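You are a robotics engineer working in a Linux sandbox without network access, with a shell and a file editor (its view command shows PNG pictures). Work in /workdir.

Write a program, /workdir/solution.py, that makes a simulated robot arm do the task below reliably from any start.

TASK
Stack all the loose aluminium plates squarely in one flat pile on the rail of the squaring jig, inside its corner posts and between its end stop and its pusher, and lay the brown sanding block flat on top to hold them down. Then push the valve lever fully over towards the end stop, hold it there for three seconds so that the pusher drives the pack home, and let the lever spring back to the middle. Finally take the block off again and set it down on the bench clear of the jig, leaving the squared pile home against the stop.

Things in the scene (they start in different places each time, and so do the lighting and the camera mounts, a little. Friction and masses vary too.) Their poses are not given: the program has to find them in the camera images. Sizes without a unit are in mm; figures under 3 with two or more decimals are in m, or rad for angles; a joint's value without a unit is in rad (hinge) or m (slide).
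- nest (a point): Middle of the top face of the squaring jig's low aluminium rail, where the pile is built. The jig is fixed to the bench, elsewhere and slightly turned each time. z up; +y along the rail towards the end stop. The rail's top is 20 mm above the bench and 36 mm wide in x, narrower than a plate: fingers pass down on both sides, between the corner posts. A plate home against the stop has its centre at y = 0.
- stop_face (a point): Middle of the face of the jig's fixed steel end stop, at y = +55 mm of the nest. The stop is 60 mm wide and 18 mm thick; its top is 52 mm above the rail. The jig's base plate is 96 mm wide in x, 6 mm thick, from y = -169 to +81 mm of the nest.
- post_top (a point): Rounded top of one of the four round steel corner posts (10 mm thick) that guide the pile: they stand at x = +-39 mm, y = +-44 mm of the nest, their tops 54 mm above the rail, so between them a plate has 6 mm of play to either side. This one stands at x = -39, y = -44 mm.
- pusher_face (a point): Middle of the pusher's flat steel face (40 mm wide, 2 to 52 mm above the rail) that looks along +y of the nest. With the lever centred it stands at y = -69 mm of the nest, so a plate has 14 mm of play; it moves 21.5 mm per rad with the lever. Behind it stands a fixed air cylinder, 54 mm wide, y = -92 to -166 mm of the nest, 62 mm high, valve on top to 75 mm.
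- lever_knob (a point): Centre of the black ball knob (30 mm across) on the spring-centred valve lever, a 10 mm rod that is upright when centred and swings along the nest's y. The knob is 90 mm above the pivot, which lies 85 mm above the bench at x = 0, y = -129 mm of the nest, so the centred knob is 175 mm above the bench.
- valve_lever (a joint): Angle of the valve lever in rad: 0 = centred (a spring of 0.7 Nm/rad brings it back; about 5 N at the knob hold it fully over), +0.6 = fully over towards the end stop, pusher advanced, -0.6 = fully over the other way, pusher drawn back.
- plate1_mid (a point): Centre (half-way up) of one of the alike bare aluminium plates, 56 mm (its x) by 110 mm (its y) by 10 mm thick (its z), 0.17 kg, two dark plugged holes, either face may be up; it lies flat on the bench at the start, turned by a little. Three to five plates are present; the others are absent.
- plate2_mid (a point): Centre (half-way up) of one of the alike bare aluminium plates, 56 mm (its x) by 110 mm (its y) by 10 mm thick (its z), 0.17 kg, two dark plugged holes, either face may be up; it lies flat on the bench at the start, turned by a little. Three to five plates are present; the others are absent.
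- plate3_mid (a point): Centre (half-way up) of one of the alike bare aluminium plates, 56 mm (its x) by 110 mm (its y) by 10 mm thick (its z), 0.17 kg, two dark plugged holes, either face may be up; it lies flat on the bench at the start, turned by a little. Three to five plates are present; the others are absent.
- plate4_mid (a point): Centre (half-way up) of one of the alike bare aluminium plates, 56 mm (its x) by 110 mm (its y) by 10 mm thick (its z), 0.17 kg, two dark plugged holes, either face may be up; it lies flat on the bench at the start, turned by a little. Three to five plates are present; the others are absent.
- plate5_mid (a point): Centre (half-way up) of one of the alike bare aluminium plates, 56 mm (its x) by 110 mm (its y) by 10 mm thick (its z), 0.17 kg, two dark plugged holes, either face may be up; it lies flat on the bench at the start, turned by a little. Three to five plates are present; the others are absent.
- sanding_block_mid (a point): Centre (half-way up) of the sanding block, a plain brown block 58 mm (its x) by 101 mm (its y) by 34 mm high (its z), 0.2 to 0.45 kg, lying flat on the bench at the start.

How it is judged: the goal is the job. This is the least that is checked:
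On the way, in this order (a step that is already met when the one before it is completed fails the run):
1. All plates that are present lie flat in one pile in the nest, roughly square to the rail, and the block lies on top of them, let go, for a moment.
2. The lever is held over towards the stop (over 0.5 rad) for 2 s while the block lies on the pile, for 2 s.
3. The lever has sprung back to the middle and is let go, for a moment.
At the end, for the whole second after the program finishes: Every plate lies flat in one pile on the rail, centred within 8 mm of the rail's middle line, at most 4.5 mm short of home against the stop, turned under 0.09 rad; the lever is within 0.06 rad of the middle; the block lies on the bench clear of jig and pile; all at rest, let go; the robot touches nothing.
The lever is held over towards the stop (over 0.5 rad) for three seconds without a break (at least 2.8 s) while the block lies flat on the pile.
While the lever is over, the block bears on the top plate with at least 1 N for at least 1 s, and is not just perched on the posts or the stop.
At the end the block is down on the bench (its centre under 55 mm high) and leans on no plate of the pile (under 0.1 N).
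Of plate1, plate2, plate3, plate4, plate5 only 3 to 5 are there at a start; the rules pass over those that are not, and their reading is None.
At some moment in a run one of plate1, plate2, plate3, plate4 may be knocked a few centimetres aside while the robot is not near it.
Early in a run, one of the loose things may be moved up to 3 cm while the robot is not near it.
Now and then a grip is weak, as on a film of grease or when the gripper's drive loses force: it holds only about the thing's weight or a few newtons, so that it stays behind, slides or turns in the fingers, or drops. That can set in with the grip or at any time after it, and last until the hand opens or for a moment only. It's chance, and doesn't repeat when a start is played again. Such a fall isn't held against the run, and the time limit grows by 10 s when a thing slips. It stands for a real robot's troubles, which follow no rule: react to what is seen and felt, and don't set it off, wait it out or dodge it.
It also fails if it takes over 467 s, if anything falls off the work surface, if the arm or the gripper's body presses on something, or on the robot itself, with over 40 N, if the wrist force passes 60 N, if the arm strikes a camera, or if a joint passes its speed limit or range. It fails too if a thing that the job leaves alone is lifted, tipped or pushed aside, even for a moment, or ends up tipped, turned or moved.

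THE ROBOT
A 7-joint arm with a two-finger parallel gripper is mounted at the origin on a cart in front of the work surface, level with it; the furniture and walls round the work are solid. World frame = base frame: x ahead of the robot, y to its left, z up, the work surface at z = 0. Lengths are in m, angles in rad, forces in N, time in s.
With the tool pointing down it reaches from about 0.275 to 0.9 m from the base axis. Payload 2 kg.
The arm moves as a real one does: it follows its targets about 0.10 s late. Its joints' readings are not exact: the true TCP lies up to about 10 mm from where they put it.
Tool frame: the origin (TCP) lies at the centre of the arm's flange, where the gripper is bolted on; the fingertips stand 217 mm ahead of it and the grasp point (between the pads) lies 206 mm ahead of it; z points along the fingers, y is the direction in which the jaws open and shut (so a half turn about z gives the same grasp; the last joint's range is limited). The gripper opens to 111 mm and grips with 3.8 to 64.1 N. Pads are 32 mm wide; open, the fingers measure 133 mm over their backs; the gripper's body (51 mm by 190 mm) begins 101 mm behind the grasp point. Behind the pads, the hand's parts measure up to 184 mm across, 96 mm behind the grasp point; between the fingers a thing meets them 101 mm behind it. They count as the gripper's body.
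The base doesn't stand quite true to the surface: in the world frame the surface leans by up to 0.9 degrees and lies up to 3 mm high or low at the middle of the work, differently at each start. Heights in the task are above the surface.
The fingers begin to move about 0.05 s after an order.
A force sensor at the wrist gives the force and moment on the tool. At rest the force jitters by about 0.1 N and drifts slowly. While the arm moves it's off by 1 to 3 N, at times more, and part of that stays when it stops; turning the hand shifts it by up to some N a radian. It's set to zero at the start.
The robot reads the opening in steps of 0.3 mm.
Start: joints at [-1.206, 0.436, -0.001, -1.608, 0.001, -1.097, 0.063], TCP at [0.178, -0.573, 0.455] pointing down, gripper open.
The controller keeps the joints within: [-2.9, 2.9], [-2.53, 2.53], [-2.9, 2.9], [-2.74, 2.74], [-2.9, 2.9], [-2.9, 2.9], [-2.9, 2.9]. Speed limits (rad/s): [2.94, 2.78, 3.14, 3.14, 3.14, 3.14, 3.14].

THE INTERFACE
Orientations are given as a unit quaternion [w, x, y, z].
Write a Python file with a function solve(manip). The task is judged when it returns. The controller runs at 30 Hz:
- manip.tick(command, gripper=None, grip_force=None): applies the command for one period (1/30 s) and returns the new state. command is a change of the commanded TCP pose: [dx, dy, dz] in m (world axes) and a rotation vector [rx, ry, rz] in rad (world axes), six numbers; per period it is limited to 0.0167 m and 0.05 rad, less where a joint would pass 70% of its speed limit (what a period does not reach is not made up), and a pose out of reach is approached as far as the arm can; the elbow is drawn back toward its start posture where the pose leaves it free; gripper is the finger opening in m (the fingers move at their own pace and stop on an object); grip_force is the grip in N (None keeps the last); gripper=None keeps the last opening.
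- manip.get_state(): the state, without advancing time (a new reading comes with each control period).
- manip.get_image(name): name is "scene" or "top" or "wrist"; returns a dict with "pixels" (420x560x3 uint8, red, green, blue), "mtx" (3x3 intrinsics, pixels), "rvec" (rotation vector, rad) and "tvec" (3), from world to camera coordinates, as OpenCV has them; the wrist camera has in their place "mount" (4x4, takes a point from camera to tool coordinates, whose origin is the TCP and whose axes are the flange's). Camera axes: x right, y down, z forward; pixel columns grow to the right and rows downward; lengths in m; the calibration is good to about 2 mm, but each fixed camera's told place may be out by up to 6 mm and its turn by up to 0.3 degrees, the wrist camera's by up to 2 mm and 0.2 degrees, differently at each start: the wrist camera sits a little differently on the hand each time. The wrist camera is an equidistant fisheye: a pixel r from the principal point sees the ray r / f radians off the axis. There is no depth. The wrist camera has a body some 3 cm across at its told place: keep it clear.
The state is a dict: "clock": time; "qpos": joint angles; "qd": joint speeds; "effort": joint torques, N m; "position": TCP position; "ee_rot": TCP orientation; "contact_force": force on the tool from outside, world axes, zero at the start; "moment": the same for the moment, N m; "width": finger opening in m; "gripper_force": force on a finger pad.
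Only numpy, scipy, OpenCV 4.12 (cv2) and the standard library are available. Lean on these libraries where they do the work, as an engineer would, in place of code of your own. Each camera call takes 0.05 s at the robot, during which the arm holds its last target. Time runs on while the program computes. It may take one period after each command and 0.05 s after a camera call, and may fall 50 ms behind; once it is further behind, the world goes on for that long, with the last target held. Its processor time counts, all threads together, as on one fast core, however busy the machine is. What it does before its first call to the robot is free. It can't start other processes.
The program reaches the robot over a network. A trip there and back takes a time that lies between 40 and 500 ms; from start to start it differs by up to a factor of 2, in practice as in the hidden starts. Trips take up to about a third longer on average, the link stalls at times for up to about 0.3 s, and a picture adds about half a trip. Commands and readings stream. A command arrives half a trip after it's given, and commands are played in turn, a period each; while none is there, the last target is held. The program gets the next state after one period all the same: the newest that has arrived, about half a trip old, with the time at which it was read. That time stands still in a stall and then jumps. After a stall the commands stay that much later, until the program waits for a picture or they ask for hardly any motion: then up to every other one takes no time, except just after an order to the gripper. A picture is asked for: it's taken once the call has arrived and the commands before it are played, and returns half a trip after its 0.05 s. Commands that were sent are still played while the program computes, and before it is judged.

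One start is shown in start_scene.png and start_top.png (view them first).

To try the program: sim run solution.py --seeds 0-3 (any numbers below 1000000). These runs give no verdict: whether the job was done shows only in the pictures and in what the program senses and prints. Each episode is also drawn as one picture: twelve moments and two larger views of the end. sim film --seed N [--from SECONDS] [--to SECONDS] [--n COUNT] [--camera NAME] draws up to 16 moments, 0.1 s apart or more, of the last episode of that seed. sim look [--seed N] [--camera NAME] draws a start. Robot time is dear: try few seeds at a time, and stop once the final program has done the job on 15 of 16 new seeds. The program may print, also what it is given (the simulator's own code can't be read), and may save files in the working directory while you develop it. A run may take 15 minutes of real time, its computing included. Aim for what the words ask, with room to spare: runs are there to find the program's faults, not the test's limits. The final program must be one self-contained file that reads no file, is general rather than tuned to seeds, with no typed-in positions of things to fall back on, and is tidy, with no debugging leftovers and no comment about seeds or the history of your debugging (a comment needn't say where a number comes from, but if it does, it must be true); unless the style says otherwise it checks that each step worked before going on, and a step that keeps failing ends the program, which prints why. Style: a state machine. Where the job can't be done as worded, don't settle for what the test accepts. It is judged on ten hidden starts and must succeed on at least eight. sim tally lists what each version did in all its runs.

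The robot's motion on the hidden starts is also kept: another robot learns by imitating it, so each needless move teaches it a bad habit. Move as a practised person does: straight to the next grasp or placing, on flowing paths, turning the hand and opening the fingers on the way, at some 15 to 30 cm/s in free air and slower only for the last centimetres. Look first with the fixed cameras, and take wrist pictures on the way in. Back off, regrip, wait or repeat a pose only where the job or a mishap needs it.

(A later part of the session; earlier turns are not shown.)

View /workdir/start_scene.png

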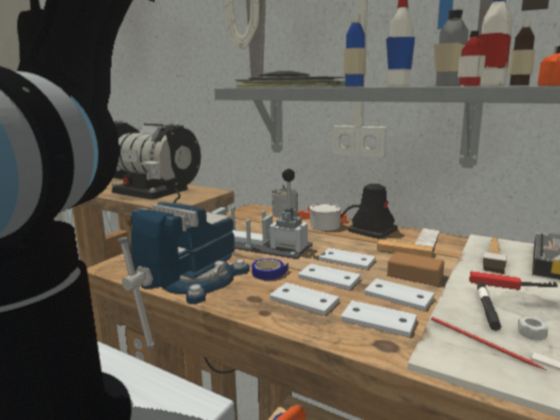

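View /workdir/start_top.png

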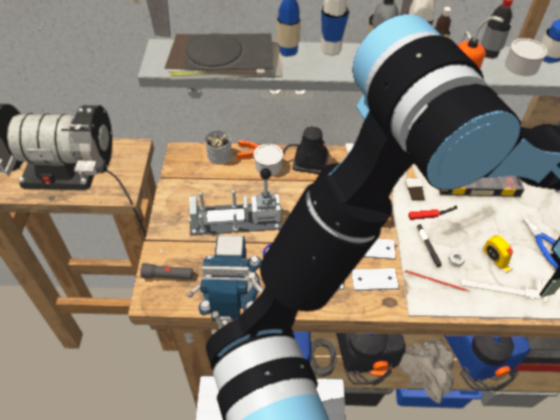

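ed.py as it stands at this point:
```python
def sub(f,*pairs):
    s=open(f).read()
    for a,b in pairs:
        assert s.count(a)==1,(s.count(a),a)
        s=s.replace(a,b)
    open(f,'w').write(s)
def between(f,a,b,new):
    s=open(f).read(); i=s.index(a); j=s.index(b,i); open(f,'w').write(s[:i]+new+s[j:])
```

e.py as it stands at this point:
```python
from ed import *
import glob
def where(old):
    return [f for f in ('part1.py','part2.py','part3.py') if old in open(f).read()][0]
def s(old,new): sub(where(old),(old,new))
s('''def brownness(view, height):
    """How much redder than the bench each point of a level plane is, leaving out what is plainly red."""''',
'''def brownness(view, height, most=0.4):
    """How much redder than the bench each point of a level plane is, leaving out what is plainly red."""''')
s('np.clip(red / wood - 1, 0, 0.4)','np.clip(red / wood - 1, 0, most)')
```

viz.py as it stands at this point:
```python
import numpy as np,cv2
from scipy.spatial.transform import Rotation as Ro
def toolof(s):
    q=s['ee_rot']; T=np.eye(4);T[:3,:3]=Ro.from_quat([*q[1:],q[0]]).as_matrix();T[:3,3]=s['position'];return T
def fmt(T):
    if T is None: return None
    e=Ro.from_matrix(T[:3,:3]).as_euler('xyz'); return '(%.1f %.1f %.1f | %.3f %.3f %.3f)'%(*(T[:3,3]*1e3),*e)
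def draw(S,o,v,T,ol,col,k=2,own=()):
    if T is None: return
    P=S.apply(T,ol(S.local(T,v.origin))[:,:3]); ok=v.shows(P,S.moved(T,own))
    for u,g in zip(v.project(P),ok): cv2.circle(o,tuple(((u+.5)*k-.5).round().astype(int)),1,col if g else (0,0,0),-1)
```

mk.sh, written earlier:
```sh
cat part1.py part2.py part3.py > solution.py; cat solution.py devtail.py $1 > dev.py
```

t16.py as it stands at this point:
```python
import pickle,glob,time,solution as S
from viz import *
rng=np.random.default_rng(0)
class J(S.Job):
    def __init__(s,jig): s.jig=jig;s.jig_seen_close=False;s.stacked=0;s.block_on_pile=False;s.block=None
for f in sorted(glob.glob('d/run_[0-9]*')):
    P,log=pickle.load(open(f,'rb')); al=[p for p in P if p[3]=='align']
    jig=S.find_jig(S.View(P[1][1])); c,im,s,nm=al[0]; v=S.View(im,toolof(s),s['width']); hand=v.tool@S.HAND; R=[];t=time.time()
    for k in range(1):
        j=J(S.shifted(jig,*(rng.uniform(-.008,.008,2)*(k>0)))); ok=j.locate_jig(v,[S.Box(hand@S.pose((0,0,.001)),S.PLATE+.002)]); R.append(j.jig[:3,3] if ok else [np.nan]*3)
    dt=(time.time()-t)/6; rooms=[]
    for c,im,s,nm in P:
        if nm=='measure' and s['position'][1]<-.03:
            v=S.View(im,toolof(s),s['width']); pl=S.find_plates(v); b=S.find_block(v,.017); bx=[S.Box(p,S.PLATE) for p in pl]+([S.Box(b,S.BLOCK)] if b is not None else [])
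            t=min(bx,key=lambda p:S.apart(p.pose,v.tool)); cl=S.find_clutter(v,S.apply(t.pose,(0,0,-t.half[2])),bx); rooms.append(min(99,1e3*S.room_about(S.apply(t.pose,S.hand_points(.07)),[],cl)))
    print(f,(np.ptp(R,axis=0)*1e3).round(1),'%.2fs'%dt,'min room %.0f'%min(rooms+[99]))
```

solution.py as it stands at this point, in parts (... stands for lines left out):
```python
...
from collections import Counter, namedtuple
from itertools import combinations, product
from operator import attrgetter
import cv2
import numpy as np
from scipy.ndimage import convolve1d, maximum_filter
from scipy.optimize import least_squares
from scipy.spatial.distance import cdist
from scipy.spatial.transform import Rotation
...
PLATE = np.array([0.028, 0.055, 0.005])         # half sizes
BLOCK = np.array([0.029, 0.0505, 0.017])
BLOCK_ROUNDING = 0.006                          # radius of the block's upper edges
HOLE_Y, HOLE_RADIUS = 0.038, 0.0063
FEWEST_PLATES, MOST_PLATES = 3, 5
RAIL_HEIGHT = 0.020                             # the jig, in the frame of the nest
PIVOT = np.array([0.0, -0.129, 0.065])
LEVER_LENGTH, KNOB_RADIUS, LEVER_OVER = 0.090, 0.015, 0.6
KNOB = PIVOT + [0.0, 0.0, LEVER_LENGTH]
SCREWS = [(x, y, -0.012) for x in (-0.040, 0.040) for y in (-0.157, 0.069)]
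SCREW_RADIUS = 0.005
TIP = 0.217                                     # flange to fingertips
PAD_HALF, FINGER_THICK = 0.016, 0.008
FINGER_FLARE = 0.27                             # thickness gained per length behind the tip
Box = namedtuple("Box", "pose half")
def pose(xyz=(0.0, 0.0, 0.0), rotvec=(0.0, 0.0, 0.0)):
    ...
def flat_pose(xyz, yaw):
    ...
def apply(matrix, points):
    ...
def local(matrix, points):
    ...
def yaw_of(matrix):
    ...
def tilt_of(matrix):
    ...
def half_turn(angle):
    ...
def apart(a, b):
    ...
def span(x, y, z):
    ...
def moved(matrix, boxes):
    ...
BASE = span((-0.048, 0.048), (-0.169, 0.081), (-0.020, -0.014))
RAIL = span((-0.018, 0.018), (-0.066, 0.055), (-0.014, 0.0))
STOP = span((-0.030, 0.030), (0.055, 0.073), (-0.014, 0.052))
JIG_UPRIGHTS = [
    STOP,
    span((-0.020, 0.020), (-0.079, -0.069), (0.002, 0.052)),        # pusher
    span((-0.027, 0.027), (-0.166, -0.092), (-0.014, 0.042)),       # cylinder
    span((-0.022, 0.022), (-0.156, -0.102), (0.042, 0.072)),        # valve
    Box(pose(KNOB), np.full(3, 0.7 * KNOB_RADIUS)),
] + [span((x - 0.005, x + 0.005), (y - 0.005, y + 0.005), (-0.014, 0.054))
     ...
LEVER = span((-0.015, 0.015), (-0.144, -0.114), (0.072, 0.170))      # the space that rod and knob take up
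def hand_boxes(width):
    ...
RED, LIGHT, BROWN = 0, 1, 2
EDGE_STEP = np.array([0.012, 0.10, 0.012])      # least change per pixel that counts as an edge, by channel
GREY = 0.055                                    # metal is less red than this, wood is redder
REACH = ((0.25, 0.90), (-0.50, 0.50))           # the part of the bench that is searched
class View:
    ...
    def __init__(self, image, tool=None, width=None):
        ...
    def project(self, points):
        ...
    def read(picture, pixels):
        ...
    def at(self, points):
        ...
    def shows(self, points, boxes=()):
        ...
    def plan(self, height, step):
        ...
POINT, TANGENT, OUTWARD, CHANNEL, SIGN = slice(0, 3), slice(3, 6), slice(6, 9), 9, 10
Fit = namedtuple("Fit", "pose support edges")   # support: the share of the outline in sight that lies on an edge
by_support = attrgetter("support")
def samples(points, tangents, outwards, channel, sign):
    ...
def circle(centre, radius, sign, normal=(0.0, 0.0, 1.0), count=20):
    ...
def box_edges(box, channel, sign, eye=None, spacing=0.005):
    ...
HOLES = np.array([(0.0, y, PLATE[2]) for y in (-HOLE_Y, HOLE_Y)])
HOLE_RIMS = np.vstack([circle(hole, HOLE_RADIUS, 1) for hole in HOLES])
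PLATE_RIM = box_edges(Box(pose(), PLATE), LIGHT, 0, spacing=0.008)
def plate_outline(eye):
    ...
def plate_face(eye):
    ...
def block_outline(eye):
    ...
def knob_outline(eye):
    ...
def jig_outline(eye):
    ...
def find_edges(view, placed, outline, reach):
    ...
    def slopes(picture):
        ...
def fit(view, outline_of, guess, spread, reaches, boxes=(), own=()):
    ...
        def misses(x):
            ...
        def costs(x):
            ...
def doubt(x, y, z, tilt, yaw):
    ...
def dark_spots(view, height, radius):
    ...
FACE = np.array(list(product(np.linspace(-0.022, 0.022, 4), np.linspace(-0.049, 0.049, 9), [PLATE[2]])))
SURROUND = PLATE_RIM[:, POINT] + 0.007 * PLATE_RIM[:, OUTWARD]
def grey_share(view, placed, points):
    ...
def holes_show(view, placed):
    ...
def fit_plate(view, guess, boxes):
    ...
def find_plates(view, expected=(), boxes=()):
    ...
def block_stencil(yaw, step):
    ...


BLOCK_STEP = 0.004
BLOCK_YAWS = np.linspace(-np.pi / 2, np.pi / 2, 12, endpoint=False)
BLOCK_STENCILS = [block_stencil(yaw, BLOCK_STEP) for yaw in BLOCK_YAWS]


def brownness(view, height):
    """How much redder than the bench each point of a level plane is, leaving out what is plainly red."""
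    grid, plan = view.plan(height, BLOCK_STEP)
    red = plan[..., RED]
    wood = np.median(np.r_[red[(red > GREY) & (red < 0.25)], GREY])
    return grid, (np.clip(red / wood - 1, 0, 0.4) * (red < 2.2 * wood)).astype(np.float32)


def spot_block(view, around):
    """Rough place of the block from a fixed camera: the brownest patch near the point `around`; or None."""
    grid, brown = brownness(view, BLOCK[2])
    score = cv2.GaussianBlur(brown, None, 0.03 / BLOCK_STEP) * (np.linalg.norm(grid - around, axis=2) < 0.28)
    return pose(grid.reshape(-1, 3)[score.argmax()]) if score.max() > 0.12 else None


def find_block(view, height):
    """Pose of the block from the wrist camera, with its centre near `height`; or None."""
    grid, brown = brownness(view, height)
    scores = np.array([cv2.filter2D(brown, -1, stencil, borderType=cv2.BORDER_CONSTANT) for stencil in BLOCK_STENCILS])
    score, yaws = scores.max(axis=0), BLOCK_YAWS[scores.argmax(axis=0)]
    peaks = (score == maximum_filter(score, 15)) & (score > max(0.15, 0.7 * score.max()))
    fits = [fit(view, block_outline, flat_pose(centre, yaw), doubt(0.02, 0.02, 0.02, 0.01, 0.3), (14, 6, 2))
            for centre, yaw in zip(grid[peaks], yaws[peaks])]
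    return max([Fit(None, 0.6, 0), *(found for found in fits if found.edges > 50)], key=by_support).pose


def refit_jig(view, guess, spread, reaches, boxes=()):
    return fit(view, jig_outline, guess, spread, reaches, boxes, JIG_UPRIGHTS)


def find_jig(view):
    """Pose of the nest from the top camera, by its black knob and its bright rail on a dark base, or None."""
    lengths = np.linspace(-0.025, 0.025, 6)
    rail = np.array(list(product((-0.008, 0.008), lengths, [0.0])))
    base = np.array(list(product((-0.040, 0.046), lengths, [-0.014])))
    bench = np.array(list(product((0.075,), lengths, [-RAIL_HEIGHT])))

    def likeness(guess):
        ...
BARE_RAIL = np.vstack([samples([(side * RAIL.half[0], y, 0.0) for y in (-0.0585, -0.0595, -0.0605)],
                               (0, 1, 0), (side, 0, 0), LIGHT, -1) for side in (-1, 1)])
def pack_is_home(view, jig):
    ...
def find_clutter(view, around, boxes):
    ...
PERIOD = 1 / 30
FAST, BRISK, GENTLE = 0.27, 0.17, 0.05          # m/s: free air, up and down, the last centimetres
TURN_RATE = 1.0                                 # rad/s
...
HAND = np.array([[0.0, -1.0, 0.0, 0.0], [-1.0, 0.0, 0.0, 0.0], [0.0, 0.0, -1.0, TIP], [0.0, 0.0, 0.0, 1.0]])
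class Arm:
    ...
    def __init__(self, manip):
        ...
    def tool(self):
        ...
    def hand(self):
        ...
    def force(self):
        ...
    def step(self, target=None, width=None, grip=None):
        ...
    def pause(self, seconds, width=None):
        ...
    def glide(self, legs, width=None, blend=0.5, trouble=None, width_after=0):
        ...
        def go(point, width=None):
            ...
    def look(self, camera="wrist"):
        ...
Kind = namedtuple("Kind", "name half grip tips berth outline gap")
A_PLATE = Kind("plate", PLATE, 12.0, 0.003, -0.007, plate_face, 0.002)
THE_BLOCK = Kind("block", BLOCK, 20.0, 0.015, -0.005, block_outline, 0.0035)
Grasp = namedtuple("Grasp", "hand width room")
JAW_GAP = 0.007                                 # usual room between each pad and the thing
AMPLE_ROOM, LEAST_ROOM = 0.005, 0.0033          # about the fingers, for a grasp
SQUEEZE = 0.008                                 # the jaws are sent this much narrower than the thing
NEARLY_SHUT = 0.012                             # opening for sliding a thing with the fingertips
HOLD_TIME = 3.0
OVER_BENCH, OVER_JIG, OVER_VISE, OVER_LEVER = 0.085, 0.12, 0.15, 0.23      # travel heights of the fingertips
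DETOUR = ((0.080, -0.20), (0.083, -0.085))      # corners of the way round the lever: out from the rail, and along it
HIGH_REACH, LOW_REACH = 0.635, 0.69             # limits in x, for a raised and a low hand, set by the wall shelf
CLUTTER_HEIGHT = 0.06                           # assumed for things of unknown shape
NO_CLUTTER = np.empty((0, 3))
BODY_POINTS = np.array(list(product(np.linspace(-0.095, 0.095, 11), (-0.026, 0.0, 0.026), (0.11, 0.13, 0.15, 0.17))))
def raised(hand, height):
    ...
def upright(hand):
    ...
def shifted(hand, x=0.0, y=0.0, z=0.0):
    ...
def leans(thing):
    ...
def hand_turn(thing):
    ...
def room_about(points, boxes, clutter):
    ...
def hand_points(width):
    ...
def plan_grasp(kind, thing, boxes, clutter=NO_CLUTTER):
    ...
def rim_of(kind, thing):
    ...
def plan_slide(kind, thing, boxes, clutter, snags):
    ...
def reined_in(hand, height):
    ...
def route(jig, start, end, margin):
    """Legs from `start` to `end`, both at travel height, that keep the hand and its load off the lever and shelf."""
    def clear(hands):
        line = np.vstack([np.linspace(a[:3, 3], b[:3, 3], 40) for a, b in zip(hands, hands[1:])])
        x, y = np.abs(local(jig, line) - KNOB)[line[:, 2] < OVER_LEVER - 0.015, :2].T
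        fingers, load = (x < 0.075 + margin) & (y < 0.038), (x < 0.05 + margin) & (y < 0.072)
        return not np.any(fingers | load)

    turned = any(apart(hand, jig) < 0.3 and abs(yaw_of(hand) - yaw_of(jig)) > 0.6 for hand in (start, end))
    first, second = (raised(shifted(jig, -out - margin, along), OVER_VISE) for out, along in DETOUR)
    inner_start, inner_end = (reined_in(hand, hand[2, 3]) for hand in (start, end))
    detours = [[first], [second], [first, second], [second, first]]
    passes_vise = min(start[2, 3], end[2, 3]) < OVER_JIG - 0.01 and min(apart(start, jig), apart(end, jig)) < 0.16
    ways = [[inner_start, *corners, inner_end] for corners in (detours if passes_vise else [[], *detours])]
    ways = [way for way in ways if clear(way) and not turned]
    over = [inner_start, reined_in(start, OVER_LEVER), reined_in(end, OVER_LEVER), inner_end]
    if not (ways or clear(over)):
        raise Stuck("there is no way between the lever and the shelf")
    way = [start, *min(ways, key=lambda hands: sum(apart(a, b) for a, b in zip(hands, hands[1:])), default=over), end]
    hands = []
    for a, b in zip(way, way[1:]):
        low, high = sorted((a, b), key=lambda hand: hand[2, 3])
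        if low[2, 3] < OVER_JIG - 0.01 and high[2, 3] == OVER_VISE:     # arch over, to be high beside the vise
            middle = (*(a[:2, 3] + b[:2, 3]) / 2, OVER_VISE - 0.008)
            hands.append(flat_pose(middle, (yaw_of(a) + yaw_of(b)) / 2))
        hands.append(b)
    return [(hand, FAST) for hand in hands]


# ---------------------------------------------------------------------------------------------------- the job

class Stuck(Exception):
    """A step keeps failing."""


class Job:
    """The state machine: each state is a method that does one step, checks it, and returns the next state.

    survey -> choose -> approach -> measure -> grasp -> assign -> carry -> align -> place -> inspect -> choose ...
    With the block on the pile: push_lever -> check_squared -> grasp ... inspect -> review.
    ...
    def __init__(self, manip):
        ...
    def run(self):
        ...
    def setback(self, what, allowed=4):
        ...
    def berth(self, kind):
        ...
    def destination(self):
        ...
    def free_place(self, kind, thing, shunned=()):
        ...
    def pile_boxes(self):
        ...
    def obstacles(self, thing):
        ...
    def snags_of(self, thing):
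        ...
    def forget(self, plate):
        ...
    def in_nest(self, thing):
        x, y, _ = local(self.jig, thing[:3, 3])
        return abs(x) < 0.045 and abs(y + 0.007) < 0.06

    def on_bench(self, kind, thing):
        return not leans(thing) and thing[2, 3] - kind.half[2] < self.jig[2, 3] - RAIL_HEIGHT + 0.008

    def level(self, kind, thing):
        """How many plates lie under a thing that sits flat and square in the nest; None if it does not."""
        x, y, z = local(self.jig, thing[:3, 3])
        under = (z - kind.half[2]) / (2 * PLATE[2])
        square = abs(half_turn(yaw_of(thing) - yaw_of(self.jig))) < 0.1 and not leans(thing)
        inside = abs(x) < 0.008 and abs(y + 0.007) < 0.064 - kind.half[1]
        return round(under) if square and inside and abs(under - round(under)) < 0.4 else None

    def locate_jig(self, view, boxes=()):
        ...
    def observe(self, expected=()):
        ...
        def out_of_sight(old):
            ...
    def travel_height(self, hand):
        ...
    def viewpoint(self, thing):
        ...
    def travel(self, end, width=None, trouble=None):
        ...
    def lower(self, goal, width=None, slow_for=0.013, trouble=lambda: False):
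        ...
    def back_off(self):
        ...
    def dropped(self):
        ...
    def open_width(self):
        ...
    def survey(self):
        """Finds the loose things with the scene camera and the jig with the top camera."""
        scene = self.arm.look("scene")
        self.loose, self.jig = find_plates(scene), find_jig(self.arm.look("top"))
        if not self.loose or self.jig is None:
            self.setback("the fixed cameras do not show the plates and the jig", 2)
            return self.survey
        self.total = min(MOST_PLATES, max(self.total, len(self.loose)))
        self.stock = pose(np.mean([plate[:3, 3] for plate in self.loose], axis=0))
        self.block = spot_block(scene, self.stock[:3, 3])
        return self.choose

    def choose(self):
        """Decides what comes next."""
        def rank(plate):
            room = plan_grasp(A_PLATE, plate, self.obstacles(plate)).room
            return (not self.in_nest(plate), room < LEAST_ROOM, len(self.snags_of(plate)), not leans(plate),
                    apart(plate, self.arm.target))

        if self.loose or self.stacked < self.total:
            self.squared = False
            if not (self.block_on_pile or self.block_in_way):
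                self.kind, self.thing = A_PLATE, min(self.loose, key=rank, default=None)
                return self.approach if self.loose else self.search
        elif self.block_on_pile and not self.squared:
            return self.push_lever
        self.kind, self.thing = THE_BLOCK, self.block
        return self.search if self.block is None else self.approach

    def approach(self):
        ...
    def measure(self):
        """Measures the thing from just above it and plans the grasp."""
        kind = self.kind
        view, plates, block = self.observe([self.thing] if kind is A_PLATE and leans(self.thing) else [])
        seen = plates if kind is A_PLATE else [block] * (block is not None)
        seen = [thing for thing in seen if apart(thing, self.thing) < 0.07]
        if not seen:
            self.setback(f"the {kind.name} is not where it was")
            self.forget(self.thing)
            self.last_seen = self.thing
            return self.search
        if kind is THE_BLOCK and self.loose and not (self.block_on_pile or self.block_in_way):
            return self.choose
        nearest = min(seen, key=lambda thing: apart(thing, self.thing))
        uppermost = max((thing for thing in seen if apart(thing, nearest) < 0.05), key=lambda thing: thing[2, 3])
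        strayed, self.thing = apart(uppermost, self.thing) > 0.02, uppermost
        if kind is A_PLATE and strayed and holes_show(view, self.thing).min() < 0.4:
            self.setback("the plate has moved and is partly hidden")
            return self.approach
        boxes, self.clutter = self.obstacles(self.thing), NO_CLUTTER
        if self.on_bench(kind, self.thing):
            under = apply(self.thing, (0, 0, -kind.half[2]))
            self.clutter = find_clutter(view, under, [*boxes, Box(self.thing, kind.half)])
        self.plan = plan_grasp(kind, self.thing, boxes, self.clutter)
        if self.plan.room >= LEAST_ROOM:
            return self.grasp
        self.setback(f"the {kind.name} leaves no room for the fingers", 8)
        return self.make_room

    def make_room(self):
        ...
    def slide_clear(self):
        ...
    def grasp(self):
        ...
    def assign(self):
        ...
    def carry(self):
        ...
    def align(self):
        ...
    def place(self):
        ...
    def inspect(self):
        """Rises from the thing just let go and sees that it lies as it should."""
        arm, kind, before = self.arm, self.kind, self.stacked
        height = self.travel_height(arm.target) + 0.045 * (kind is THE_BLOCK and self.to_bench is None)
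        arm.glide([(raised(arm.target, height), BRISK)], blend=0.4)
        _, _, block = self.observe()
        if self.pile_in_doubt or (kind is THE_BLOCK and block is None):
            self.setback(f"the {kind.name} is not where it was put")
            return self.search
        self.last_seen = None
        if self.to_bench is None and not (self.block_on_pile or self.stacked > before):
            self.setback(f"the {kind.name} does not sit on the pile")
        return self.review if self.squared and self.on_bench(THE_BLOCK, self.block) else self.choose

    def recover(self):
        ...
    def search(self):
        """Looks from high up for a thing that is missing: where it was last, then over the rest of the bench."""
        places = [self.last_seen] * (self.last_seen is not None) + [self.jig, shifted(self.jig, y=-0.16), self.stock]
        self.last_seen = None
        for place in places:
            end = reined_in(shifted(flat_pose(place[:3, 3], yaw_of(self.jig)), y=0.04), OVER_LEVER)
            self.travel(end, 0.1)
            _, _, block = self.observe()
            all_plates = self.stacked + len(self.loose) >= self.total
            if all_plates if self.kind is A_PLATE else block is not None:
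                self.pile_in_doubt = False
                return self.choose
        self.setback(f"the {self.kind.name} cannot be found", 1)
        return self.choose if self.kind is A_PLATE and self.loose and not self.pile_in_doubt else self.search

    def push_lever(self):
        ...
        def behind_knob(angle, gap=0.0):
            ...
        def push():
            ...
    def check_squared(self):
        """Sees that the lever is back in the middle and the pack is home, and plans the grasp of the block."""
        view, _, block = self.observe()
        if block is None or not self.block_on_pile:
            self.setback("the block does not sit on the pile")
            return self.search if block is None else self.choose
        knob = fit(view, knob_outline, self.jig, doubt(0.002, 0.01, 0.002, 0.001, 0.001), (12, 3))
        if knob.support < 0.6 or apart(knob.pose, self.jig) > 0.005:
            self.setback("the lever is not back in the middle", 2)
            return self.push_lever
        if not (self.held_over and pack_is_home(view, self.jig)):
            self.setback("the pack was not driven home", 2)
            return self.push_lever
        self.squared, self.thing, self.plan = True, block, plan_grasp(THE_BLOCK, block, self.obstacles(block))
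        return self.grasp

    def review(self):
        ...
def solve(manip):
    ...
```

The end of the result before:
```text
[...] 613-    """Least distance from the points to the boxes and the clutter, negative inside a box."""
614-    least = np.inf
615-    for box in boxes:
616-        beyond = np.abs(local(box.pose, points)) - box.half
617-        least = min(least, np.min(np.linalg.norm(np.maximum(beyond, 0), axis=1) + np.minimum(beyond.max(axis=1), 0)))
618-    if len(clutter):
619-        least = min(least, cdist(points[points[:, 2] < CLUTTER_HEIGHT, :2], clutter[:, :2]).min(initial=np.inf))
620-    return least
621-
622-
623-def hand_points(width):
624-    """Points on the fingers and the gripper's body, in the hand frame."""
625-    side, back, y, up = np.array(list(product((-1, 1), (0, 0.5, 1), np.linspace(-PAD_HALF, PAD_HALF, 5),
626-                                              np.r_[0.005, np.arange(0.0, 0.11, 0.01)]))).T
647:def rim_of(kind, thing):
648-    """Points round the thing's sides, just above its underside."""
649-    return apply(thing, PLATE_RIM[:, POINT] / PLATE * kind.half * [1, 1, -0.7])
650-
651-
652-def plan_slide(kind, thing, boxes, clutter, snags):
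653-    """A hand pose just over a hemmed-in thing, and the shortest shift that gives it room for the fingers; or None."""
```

```bash
cd /workdir && cat > e.py <<'E'
from ed import *
def where(old):
    return [f for f in ('part1.py','part2.py','part3.py') if old in open(f).read()][0]
def s(old,new): sub(where(old),(old,new))
s('''def brownness(view, height):
    """How much redder than the bench each point of a level plane is, leaving out what is plainly red."""''',
'''def brownness(view, height, percentile=50):
    """How much redder each point of a level plane is than a percentile of the bench, leaving out the plainly red."""''')
s('wood = np.median(np.r_[red[(red > GREY) & (red < 0.25)], GREY])','wood = np.percentile(np.r_[red[(red > GREY) & (red < 0.25)], GREY], percentile)')
f=where('def find_block'); t=open(f).read(); a=t.index('def find_block'); b=t.index('def refit_jig')
open(f,'w').write(t[:a]+'''def find_block(view, height):
    """Pose of the block from the wrist camera, with its centre near `height`; or None."""
    best = Fit(None, 0.6, 0)
    for percentile in (50, 80):                         # in a bright light, wood in shadow is brown too
        grid, brown = brownness(view, height, percentile)
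        scores = np.array([cv2.filter2D(brown, -1, each, borderType=cv2.BORDER_CONSTANT) for each in BLOCK_STENCILS])
        score, yaws = scores.max(axis=0), BLOCK_YAWS[scores.argmax(axis=0)]
        peaks = (score == maximum_filter(score, 15)) & (score > max(0.15, 0.7 * score.max()))
        fits = [fit(view, block_outline, flat_pose(centre, yaw), doubt(0.02, 0.02, 0.02, 0.01, 0.3), (14, 6, 2))
                for centre, yaw in zip(grid[peaks], yaws[peaks])]
        best = max([best, *(found for found in fits if found.edges > 50)], key=by_support)
        if best.support > 0.8 or not fits:
            break
    return best.pose


'''+t[b:])
s('''            self.last_seen = self.thing
            return self.search
''','''            if self.accounted_for(block):
                return self.choose
            self.last_seen = self.thing
            return self.search
''')
s('''            all_plates = self.stacked + len(self.loose) >= self.total
            if all_plates if self.kind is A_PLATE else block is not None:
''','''            if self.accounted_for(block):
''')
s('''    def level(self, kind, thing):''','''    def accounted_for(self, block):
        """Whether nothing of the kind being fetched is missing, given the block as the last picture showed it."""
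        return self.stacked + len(self.loose) >= self.total if self.kind is A_PLATE else block is not None

    def block_is_cleared(self):
        return (self.on_bench(THE_BLOCK, self.block)
                and room_about(rim_of(THE_BLOCK, self.block), moved(self.jig, [BASE]), NO_CLUTTER) > 0.01)

    def level(self, kind, thing):''')
s('''            return self.push_lever
        self.kind, self.thing = THE_BLOCK, self.block''','''            return self.push_lever
        elif self.squared and self.block_is_cleared():
            return self.review
        self.kind, self.thing = THE_BLOCK, self.block''')
s('''        return self.review if self.squared and self.on_bench(THE_BLOCK, self.block) else self.choose''','''        return self.choose''')
s('grasp ... inspect -> review.','grasp ... inspect -> choose -> review.')
E
python3 e.py && sh mk.sh && diff v1.py solution.py | grep -c . ; awk 'length>120' solution.py
cat > t18.py <<'E'
import pickle,glob,time,solution as S,v1
from viz import *
n=0;T=[0,0];m=[]
for f in sorted(glob.glob('d/run_[0-9]*')):
    P,log=pickle.load(open(f,'rb'))
    for c,im,s,nm in P:
        if c=='wrist' and nm!='align':
            v=S.View(im,toolof(s),s['width']); h=.017
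            if s['position'][1]>.1 and s['clock']>40: h=.08
            t=time.time();a=v1.find_block(v,h);T[0]+=time.time()-t;t=time.time();b=S.find_block(v,h);T[1]+=time.time()-t;n+=1
            if (a is None)!=(b is None) or (a is not None and S.apart(a,b)>.002):
                print(f,nm,round(s['clock'],1),fmt(a),fmt(b))
                o=cv2.resize(im['pixels'][...,::-1],None,fx=1,fy=1); draw(S,o,v,b,S.block_outline,(255,0,0),1); m.append(o[:300,130:430])
print(n,np.array(T)/n)
m=m[:20]; m+=[m[0]*0]*(-len(m)%5); cv2.imwrite('m.png',np.vstack([np.hstack(m[i:i+5]) for i in range(0,len(m),5)]))
E
python3 t18.py
```

View /workdir/m.png

View /workdir/pics/part_5_112.png

```text
59
d/run_5921_1747.pkl inspect 60.5 None (408.0 -122.9 14.0 | -0.002 -0.000 0.052)
d/run_5921_1747.pkl inspect 69.7 None (409.6 -124.1 14.7 | -0.001 -0.001 0.042)
d/run_5921_1747.pkl inspect 78.9 None (411.4 -122.7 14.5 | -0.002 -0.001 0.053)
d/run_5921_1747.pkl inspect 88.1 None (412.9 -123.7 14.7 | -0.002 0.000 0.044)
d/run_5921_1747.pkl inspect 101.3 None (412.9 -124.2 15.6 | -0.001 -0.001 0.041)
450 [0.02416678 0.02891642]
```

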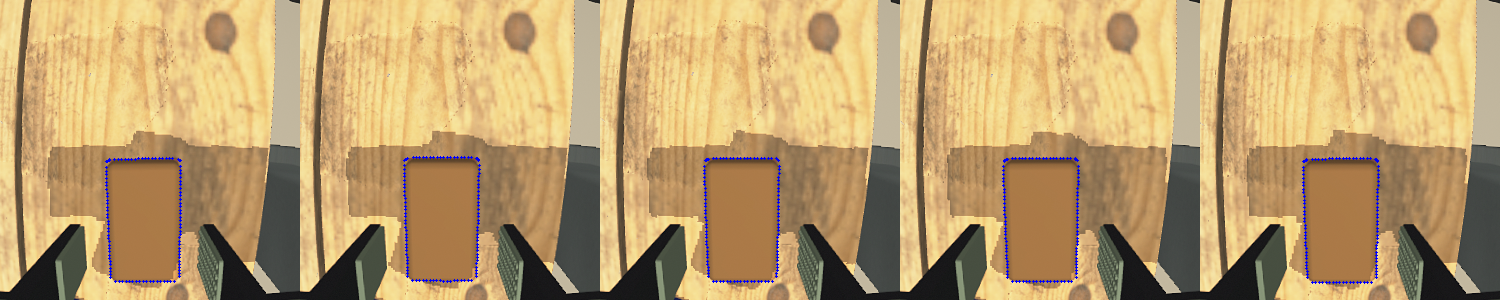

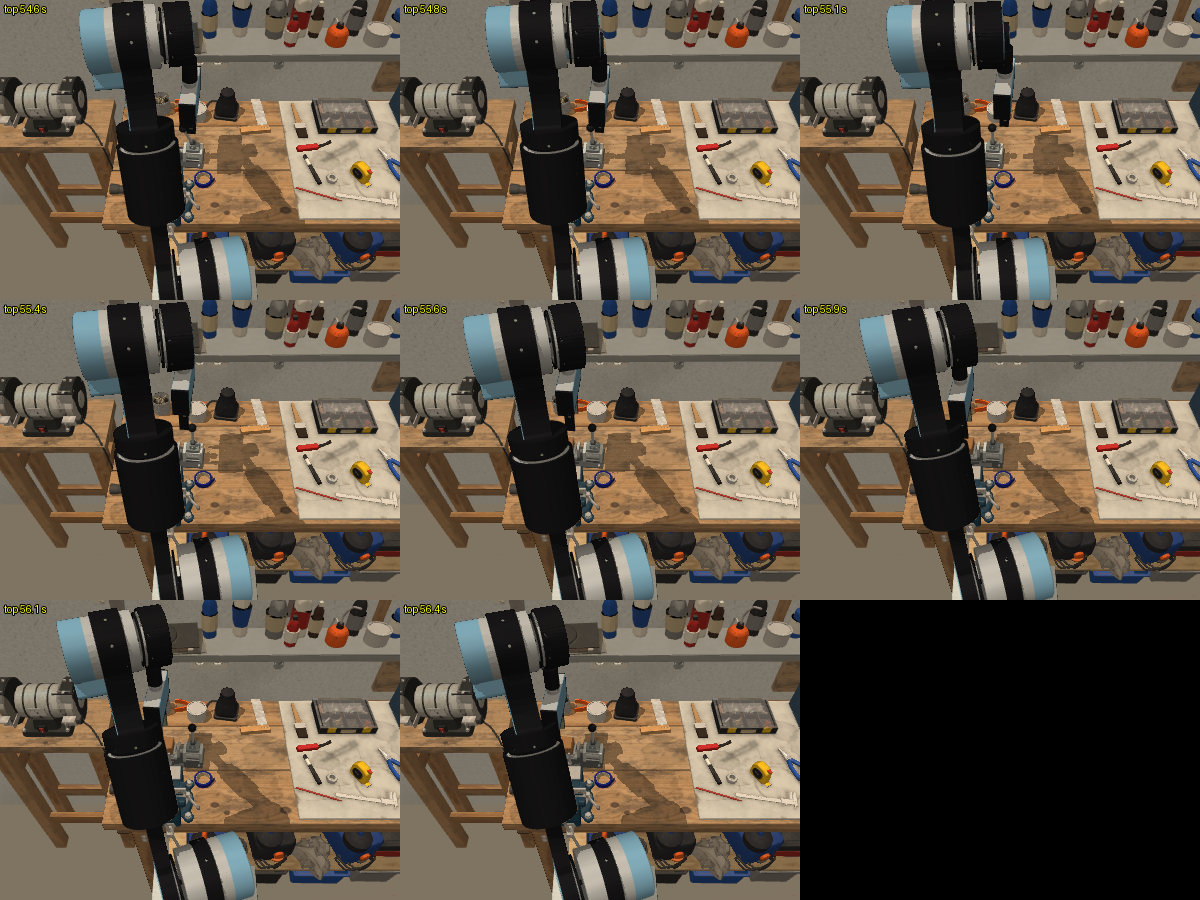

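```bash
cd /workdir && md5sum solution.py && sim run solution.py --seeds 116-123 2>&1 | tail -70
```

```text
1cd7fda60ee6cbdf50ea6f1cb571e572  solution.py
seed 116: ran (76.58 s, 1.56 s of it while the program computed)
  peaks (forces smoothed over 0.04 s; joint_speed as a share of its limit): {'wrist_N': 13.28, 'joint_speed': 0.24}
  printed:
    Done: 4 plates are squared against the stop and the block is back on the bench.
seed 117: ran (90.77 s, 2.71 s of it while the program computed)
  peaks (forces smoothed over 0.04 s; joint_speed as a share of its limit): {'wrist_N': 14.23, 'joint_speed': 0.22}
  printed:
    Done: 5 plates are squared against the stop and the block is back on the bench.
seed 118: ran (86.98 s, 2.99 s of it while the program computed)
  peaks (forces smoothed over 0.04 s; joint_speed as a share of its limit): {'wrist_N': 14.85, 'joint_speed': 0.23}
  printed:
    Done: 5 plates are squared against the stop and the block is back on the bench.
seed 119: ran (78.13 s, 1.82 s of it while the program computed)
  peaks (forces smoothed over 0.04 s; joint_speed as a share of its limit): {'wrist_N': 14.19, 'joint_speed': 0.31}
  printed:
    Done: 4 plates are squared against the stop and the block is back on the bench.
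seed 120: ran (94.21 s, 2.83 s of it while the program computed)
  peaks (forces smoothed over 0.04 s; joint_speed as a share of its limit): {'wrist_N': 14.2, 'joint_speed': 0.24}
  printed:
    46.0 s: the plate leaves no room for the fingers
    Done: 5 plates are squared against the stop and the block is back on the bench.
seed 121: ran (76.34 s, 1.95 s of it while the program computed)
  peaks (forces smoothed over 0.04 s; joint_speed as a share of its limit): {'wrist_N': 15.2, 'joint_speed': 0.2}
  printed:
    47.2 s: the block slipped from the fingers
    Done: 4 plates are squared against the stop and the block is back on the bench.
seed 122: ran (77.21 s, 2.57 s of it while the program computed)
  peaks (forces smoothed over 0.04 s; joint_speed as a share of its limit): {'wrist_N': 14.21, 'joint_speed': 0.24}
  printed:
    6.4 s: the plate slipped from the fingers
    Done: 4 plates are squared against the stop and the block is back on the bench.
seed 123: ran (65.83 s, 1.83 s of it while the program computed)
  peaks (forces smoothed over 0.04 s; joint_speed as a share of its limit): {'wrist_N': 14.93, 'joint_speed': 0.21}
  printed:
    Done: 3 plates are squared against the stop and the block is back on the bench.
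seed 116 drawn, picture: /workdir/pics/film_70_116.png
seed 117 drawn, picture: /workdir/pics/film_70_117.png
seed 118 drawn, picture: /workdir/pics/film_70_118.png
seed 119 drawn, picture: /workdir/pics/film_70_119.png
seed 120 drawn, picture: /workdir/pics/film_70_120.png
seed 121 drawn, picture: /workdir/pics/film_70_121.png
seed 122 drawn, picture: /workdir/pics/film_70_122.png
seed 123 drawn, picture: /workdir/pics/film_70_123.png
8 run
```

View /workdir/pics/film_70_120.png

```bash
cd /workdir && sim run solution.py --seeds 124-131 2>&1 | tail -70
```

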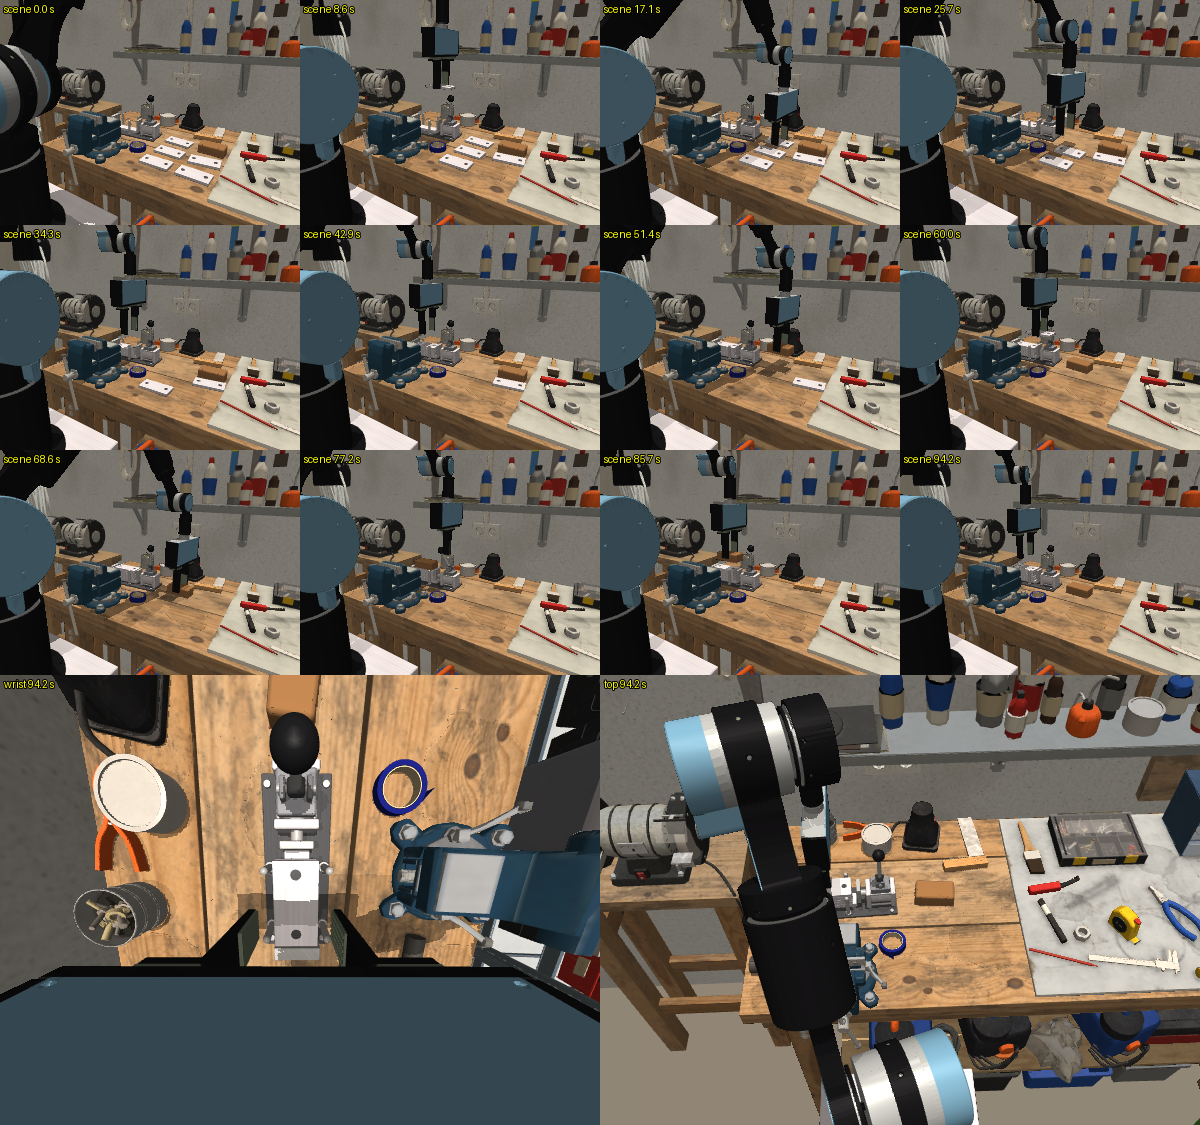

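```text
seed 124: ran (87.38 s, 2.54 s of it while the program computed)
  peaks (forces smoothed over 0.04 s; joint_speed as a share of its limit): {'wrist_N': 13.9, 'joint_speed': 0.22}
  printed:
    35.8 s: the plate has moved and is partly hidden
    Done: 5 plates are squared against the stop and the block is back on the bench.
seed 125: ran (98.91 s, 2.36 s of it while the program computed)
  peaks (forces smoothed over 0.04 s; joint_speed as a share of its limit): {'wrist_N': 15.09, 'joint_speed': 0.21}
  printed:
    7.4 s: the plate slipped from the fingers
    23.0 s: the plate slipped from the fingers
    Done: 5 plates are squared against the stop and the block is back on the bench.
seed 126: ran (75.75 s, 1.72 s of it while the program computed)
  peaks (forces smoothed over 0.04 s; joint_speed as a share of its limit): {'wrist_N': 14.76, 'joint_speed': 0.24}
  printed:
    Done: 4 plates are squared against the stop and the block is back on the bench.
seed 127: ran (68.91 s, 1.43 s of it while the program computed)
  peaks (forces smoothed over 0.04 s; joint_speed as a share of its limit): {'wrist_N': 15.07, 'joint_speed': 0.22}
  printed:
    Done: 3 plates are squared against the stop and the block is back on the bench.
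seed 128: ran (83.56 s, 2.12 s of it while the program computed)
  peaks (forces smoothed over 0.04 s; joint_speed as a share of its limit): {'wrist_N': 17.02, 'joint_speed': 0.2}
  printed:
    51.9 s: the block slipped from the fingers
    Done: 4 plates are squared against the stop and the block is back on the bench.
seed 129: ran (69.39 s, 1.82 s of it while the program computed)
  peaks (forces smoothed over 0.04 s; joint_speed as a share of its limit): {'wrist_N': 15.49, 'joint_speed': 0.2}
  printed:
    55.9 s: the block slipped from the fingers
    Done: 3 plates are squared against the stop and the block is back on the bench.
seed 130: ran (83.17 s, 1.77 s of it while the program computed)
  peaks (forces smoothed over 0.04 s; joint_speed as a share of its limit): {'wrist_N': 16.88, 'joint_speed': 0.22}
  printed:
    7.7 s: the plate slipped from the fingers
    Done: 4 plates are squared against the stop and the block is back on the bench.
seed 131: ran (77.58 s, 1.58 s of it while the program computed)
  peaks (forces smoothed over 0.04 s; joint_speed as a share of its limit): {'wrist_N': 13.63, 'joint_speed': 0.24}
  printed:
    Done: 4 plates are squared against the stop and the block is back on the bench.
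seed 124 drawn, picture: /workdir/pics/film_78_124.png
seed 125 drawn, picture: /workdir/pics/film_78_125.png
seed 126 drawn, picture: /workdir/pics/film_78_126.png
seed 127 drawn, picture: /workdir/pics/film_78_127.png
seed 128 drawn, picture: /workdir/pics/film_78_128.png
seed 129 drawn, picture: /workdir/pics/film_78_129.png
seed 130 drawn, picture: /workdir/pics/film_78_130.png
seed 131 drawn, picture: /workdir/pics/film_78_131.png
8 run
```

```bash
cd /workdir && python3 -c "
import cv2,glob,numpy as np
t=[]
for s in range(116,132):
    im=cv2.imread(sorted(glob.glob('pics/film_7?_%d.png'%s))[-1]); a=im[675:985,215:385]; b=im[780:1090,820:1060]
    o=np.hstack([a,b]).copy(); cv2.putText(o,str(s),(4,18),0,.6,(0,255,255),2); t.append(o)
cv2.imwrite('m.png',np.vstack([np.hstack(t[i:i+4]) for i in range(0,16,4)]))"; sim tally | tail -8; md5sum solution.py
```

View /workdir/m.png

```text
version 8, dev.py: 1 runs, on seeds 12; peak wrist force 19 N, highest fall 1 mm, largest shift of a thing to be left alone 1 mm
version 9, dev.py: 4 runs, on seeds 13-16; peak wrist force 56 N, highest fall 182 mm, largest shift of a thing to be left alone 40 mm
version 10, dev.py: 4 runs, on seeds 13-16; peak wrist force 15 N, highest fall 107 mm, largest shift of a thing to be left alone 16 mm
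version 11, dev.py: 8 runs, on seeds 17-24; peak wrist force 26 N, highest fall 4 mm, largest shift of a thing to be left alone 1 mm
version 12, dev.py: 2 runs, on seeds 20-21; peak wrist force 15 N, highest fall 2 mm, largest shift of a thing to be left alone 1 mm
version 13, solution.py: 16 runs, on seeds 100-115; peak wrist force 17 N, highest fall 2 mm, largest shift of a thing to be left alone 1 mm
version 14, dev.py: 2 runs, on seeds 112,115; peak wrist force 15 N, highest fall 2 mm, largest shift of a thing to be left alone 1 mm
version 15, solution.py as it stands: 16 runs, on seeds 116-131; peak wrist force 17 N, highest fall 8 mm, largest shift of a thing to be left alone 1 mm
1cd7fda60ee6cbdf50ea6f1cb571e572  solution.py
```

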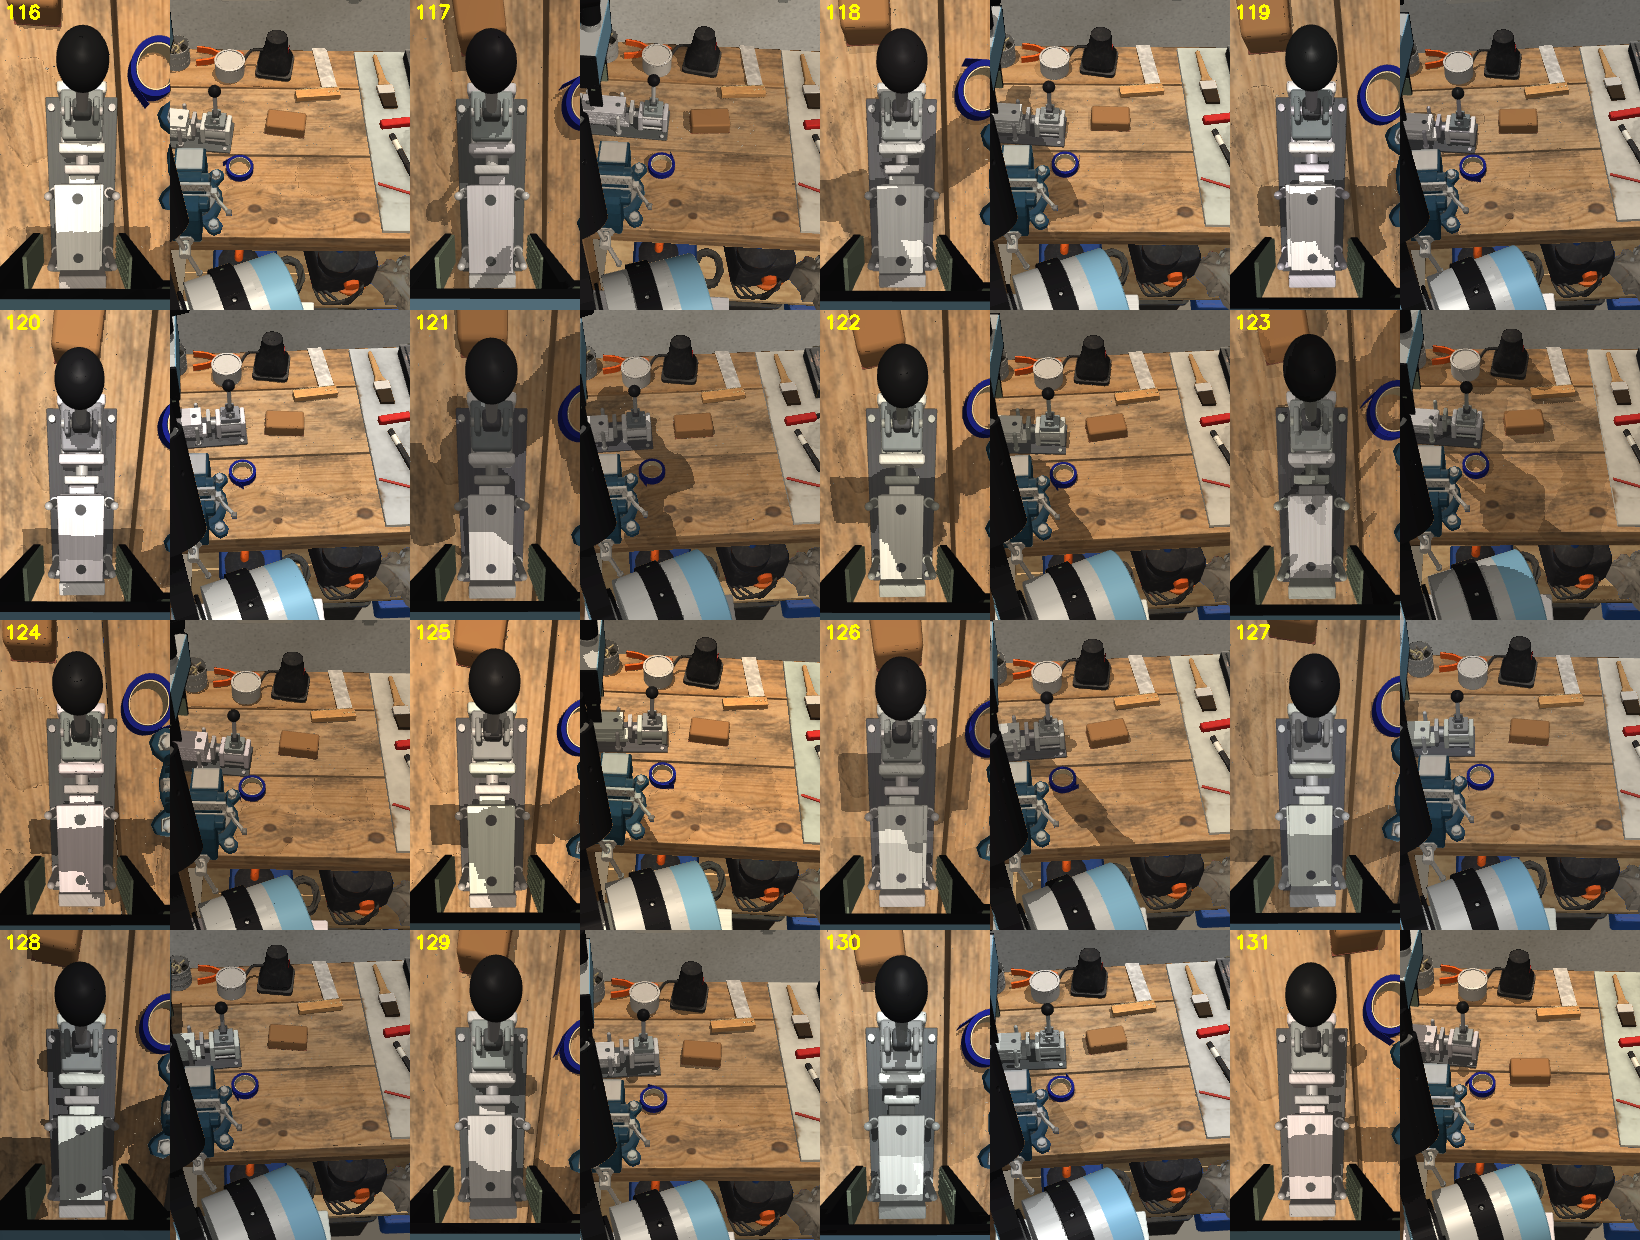

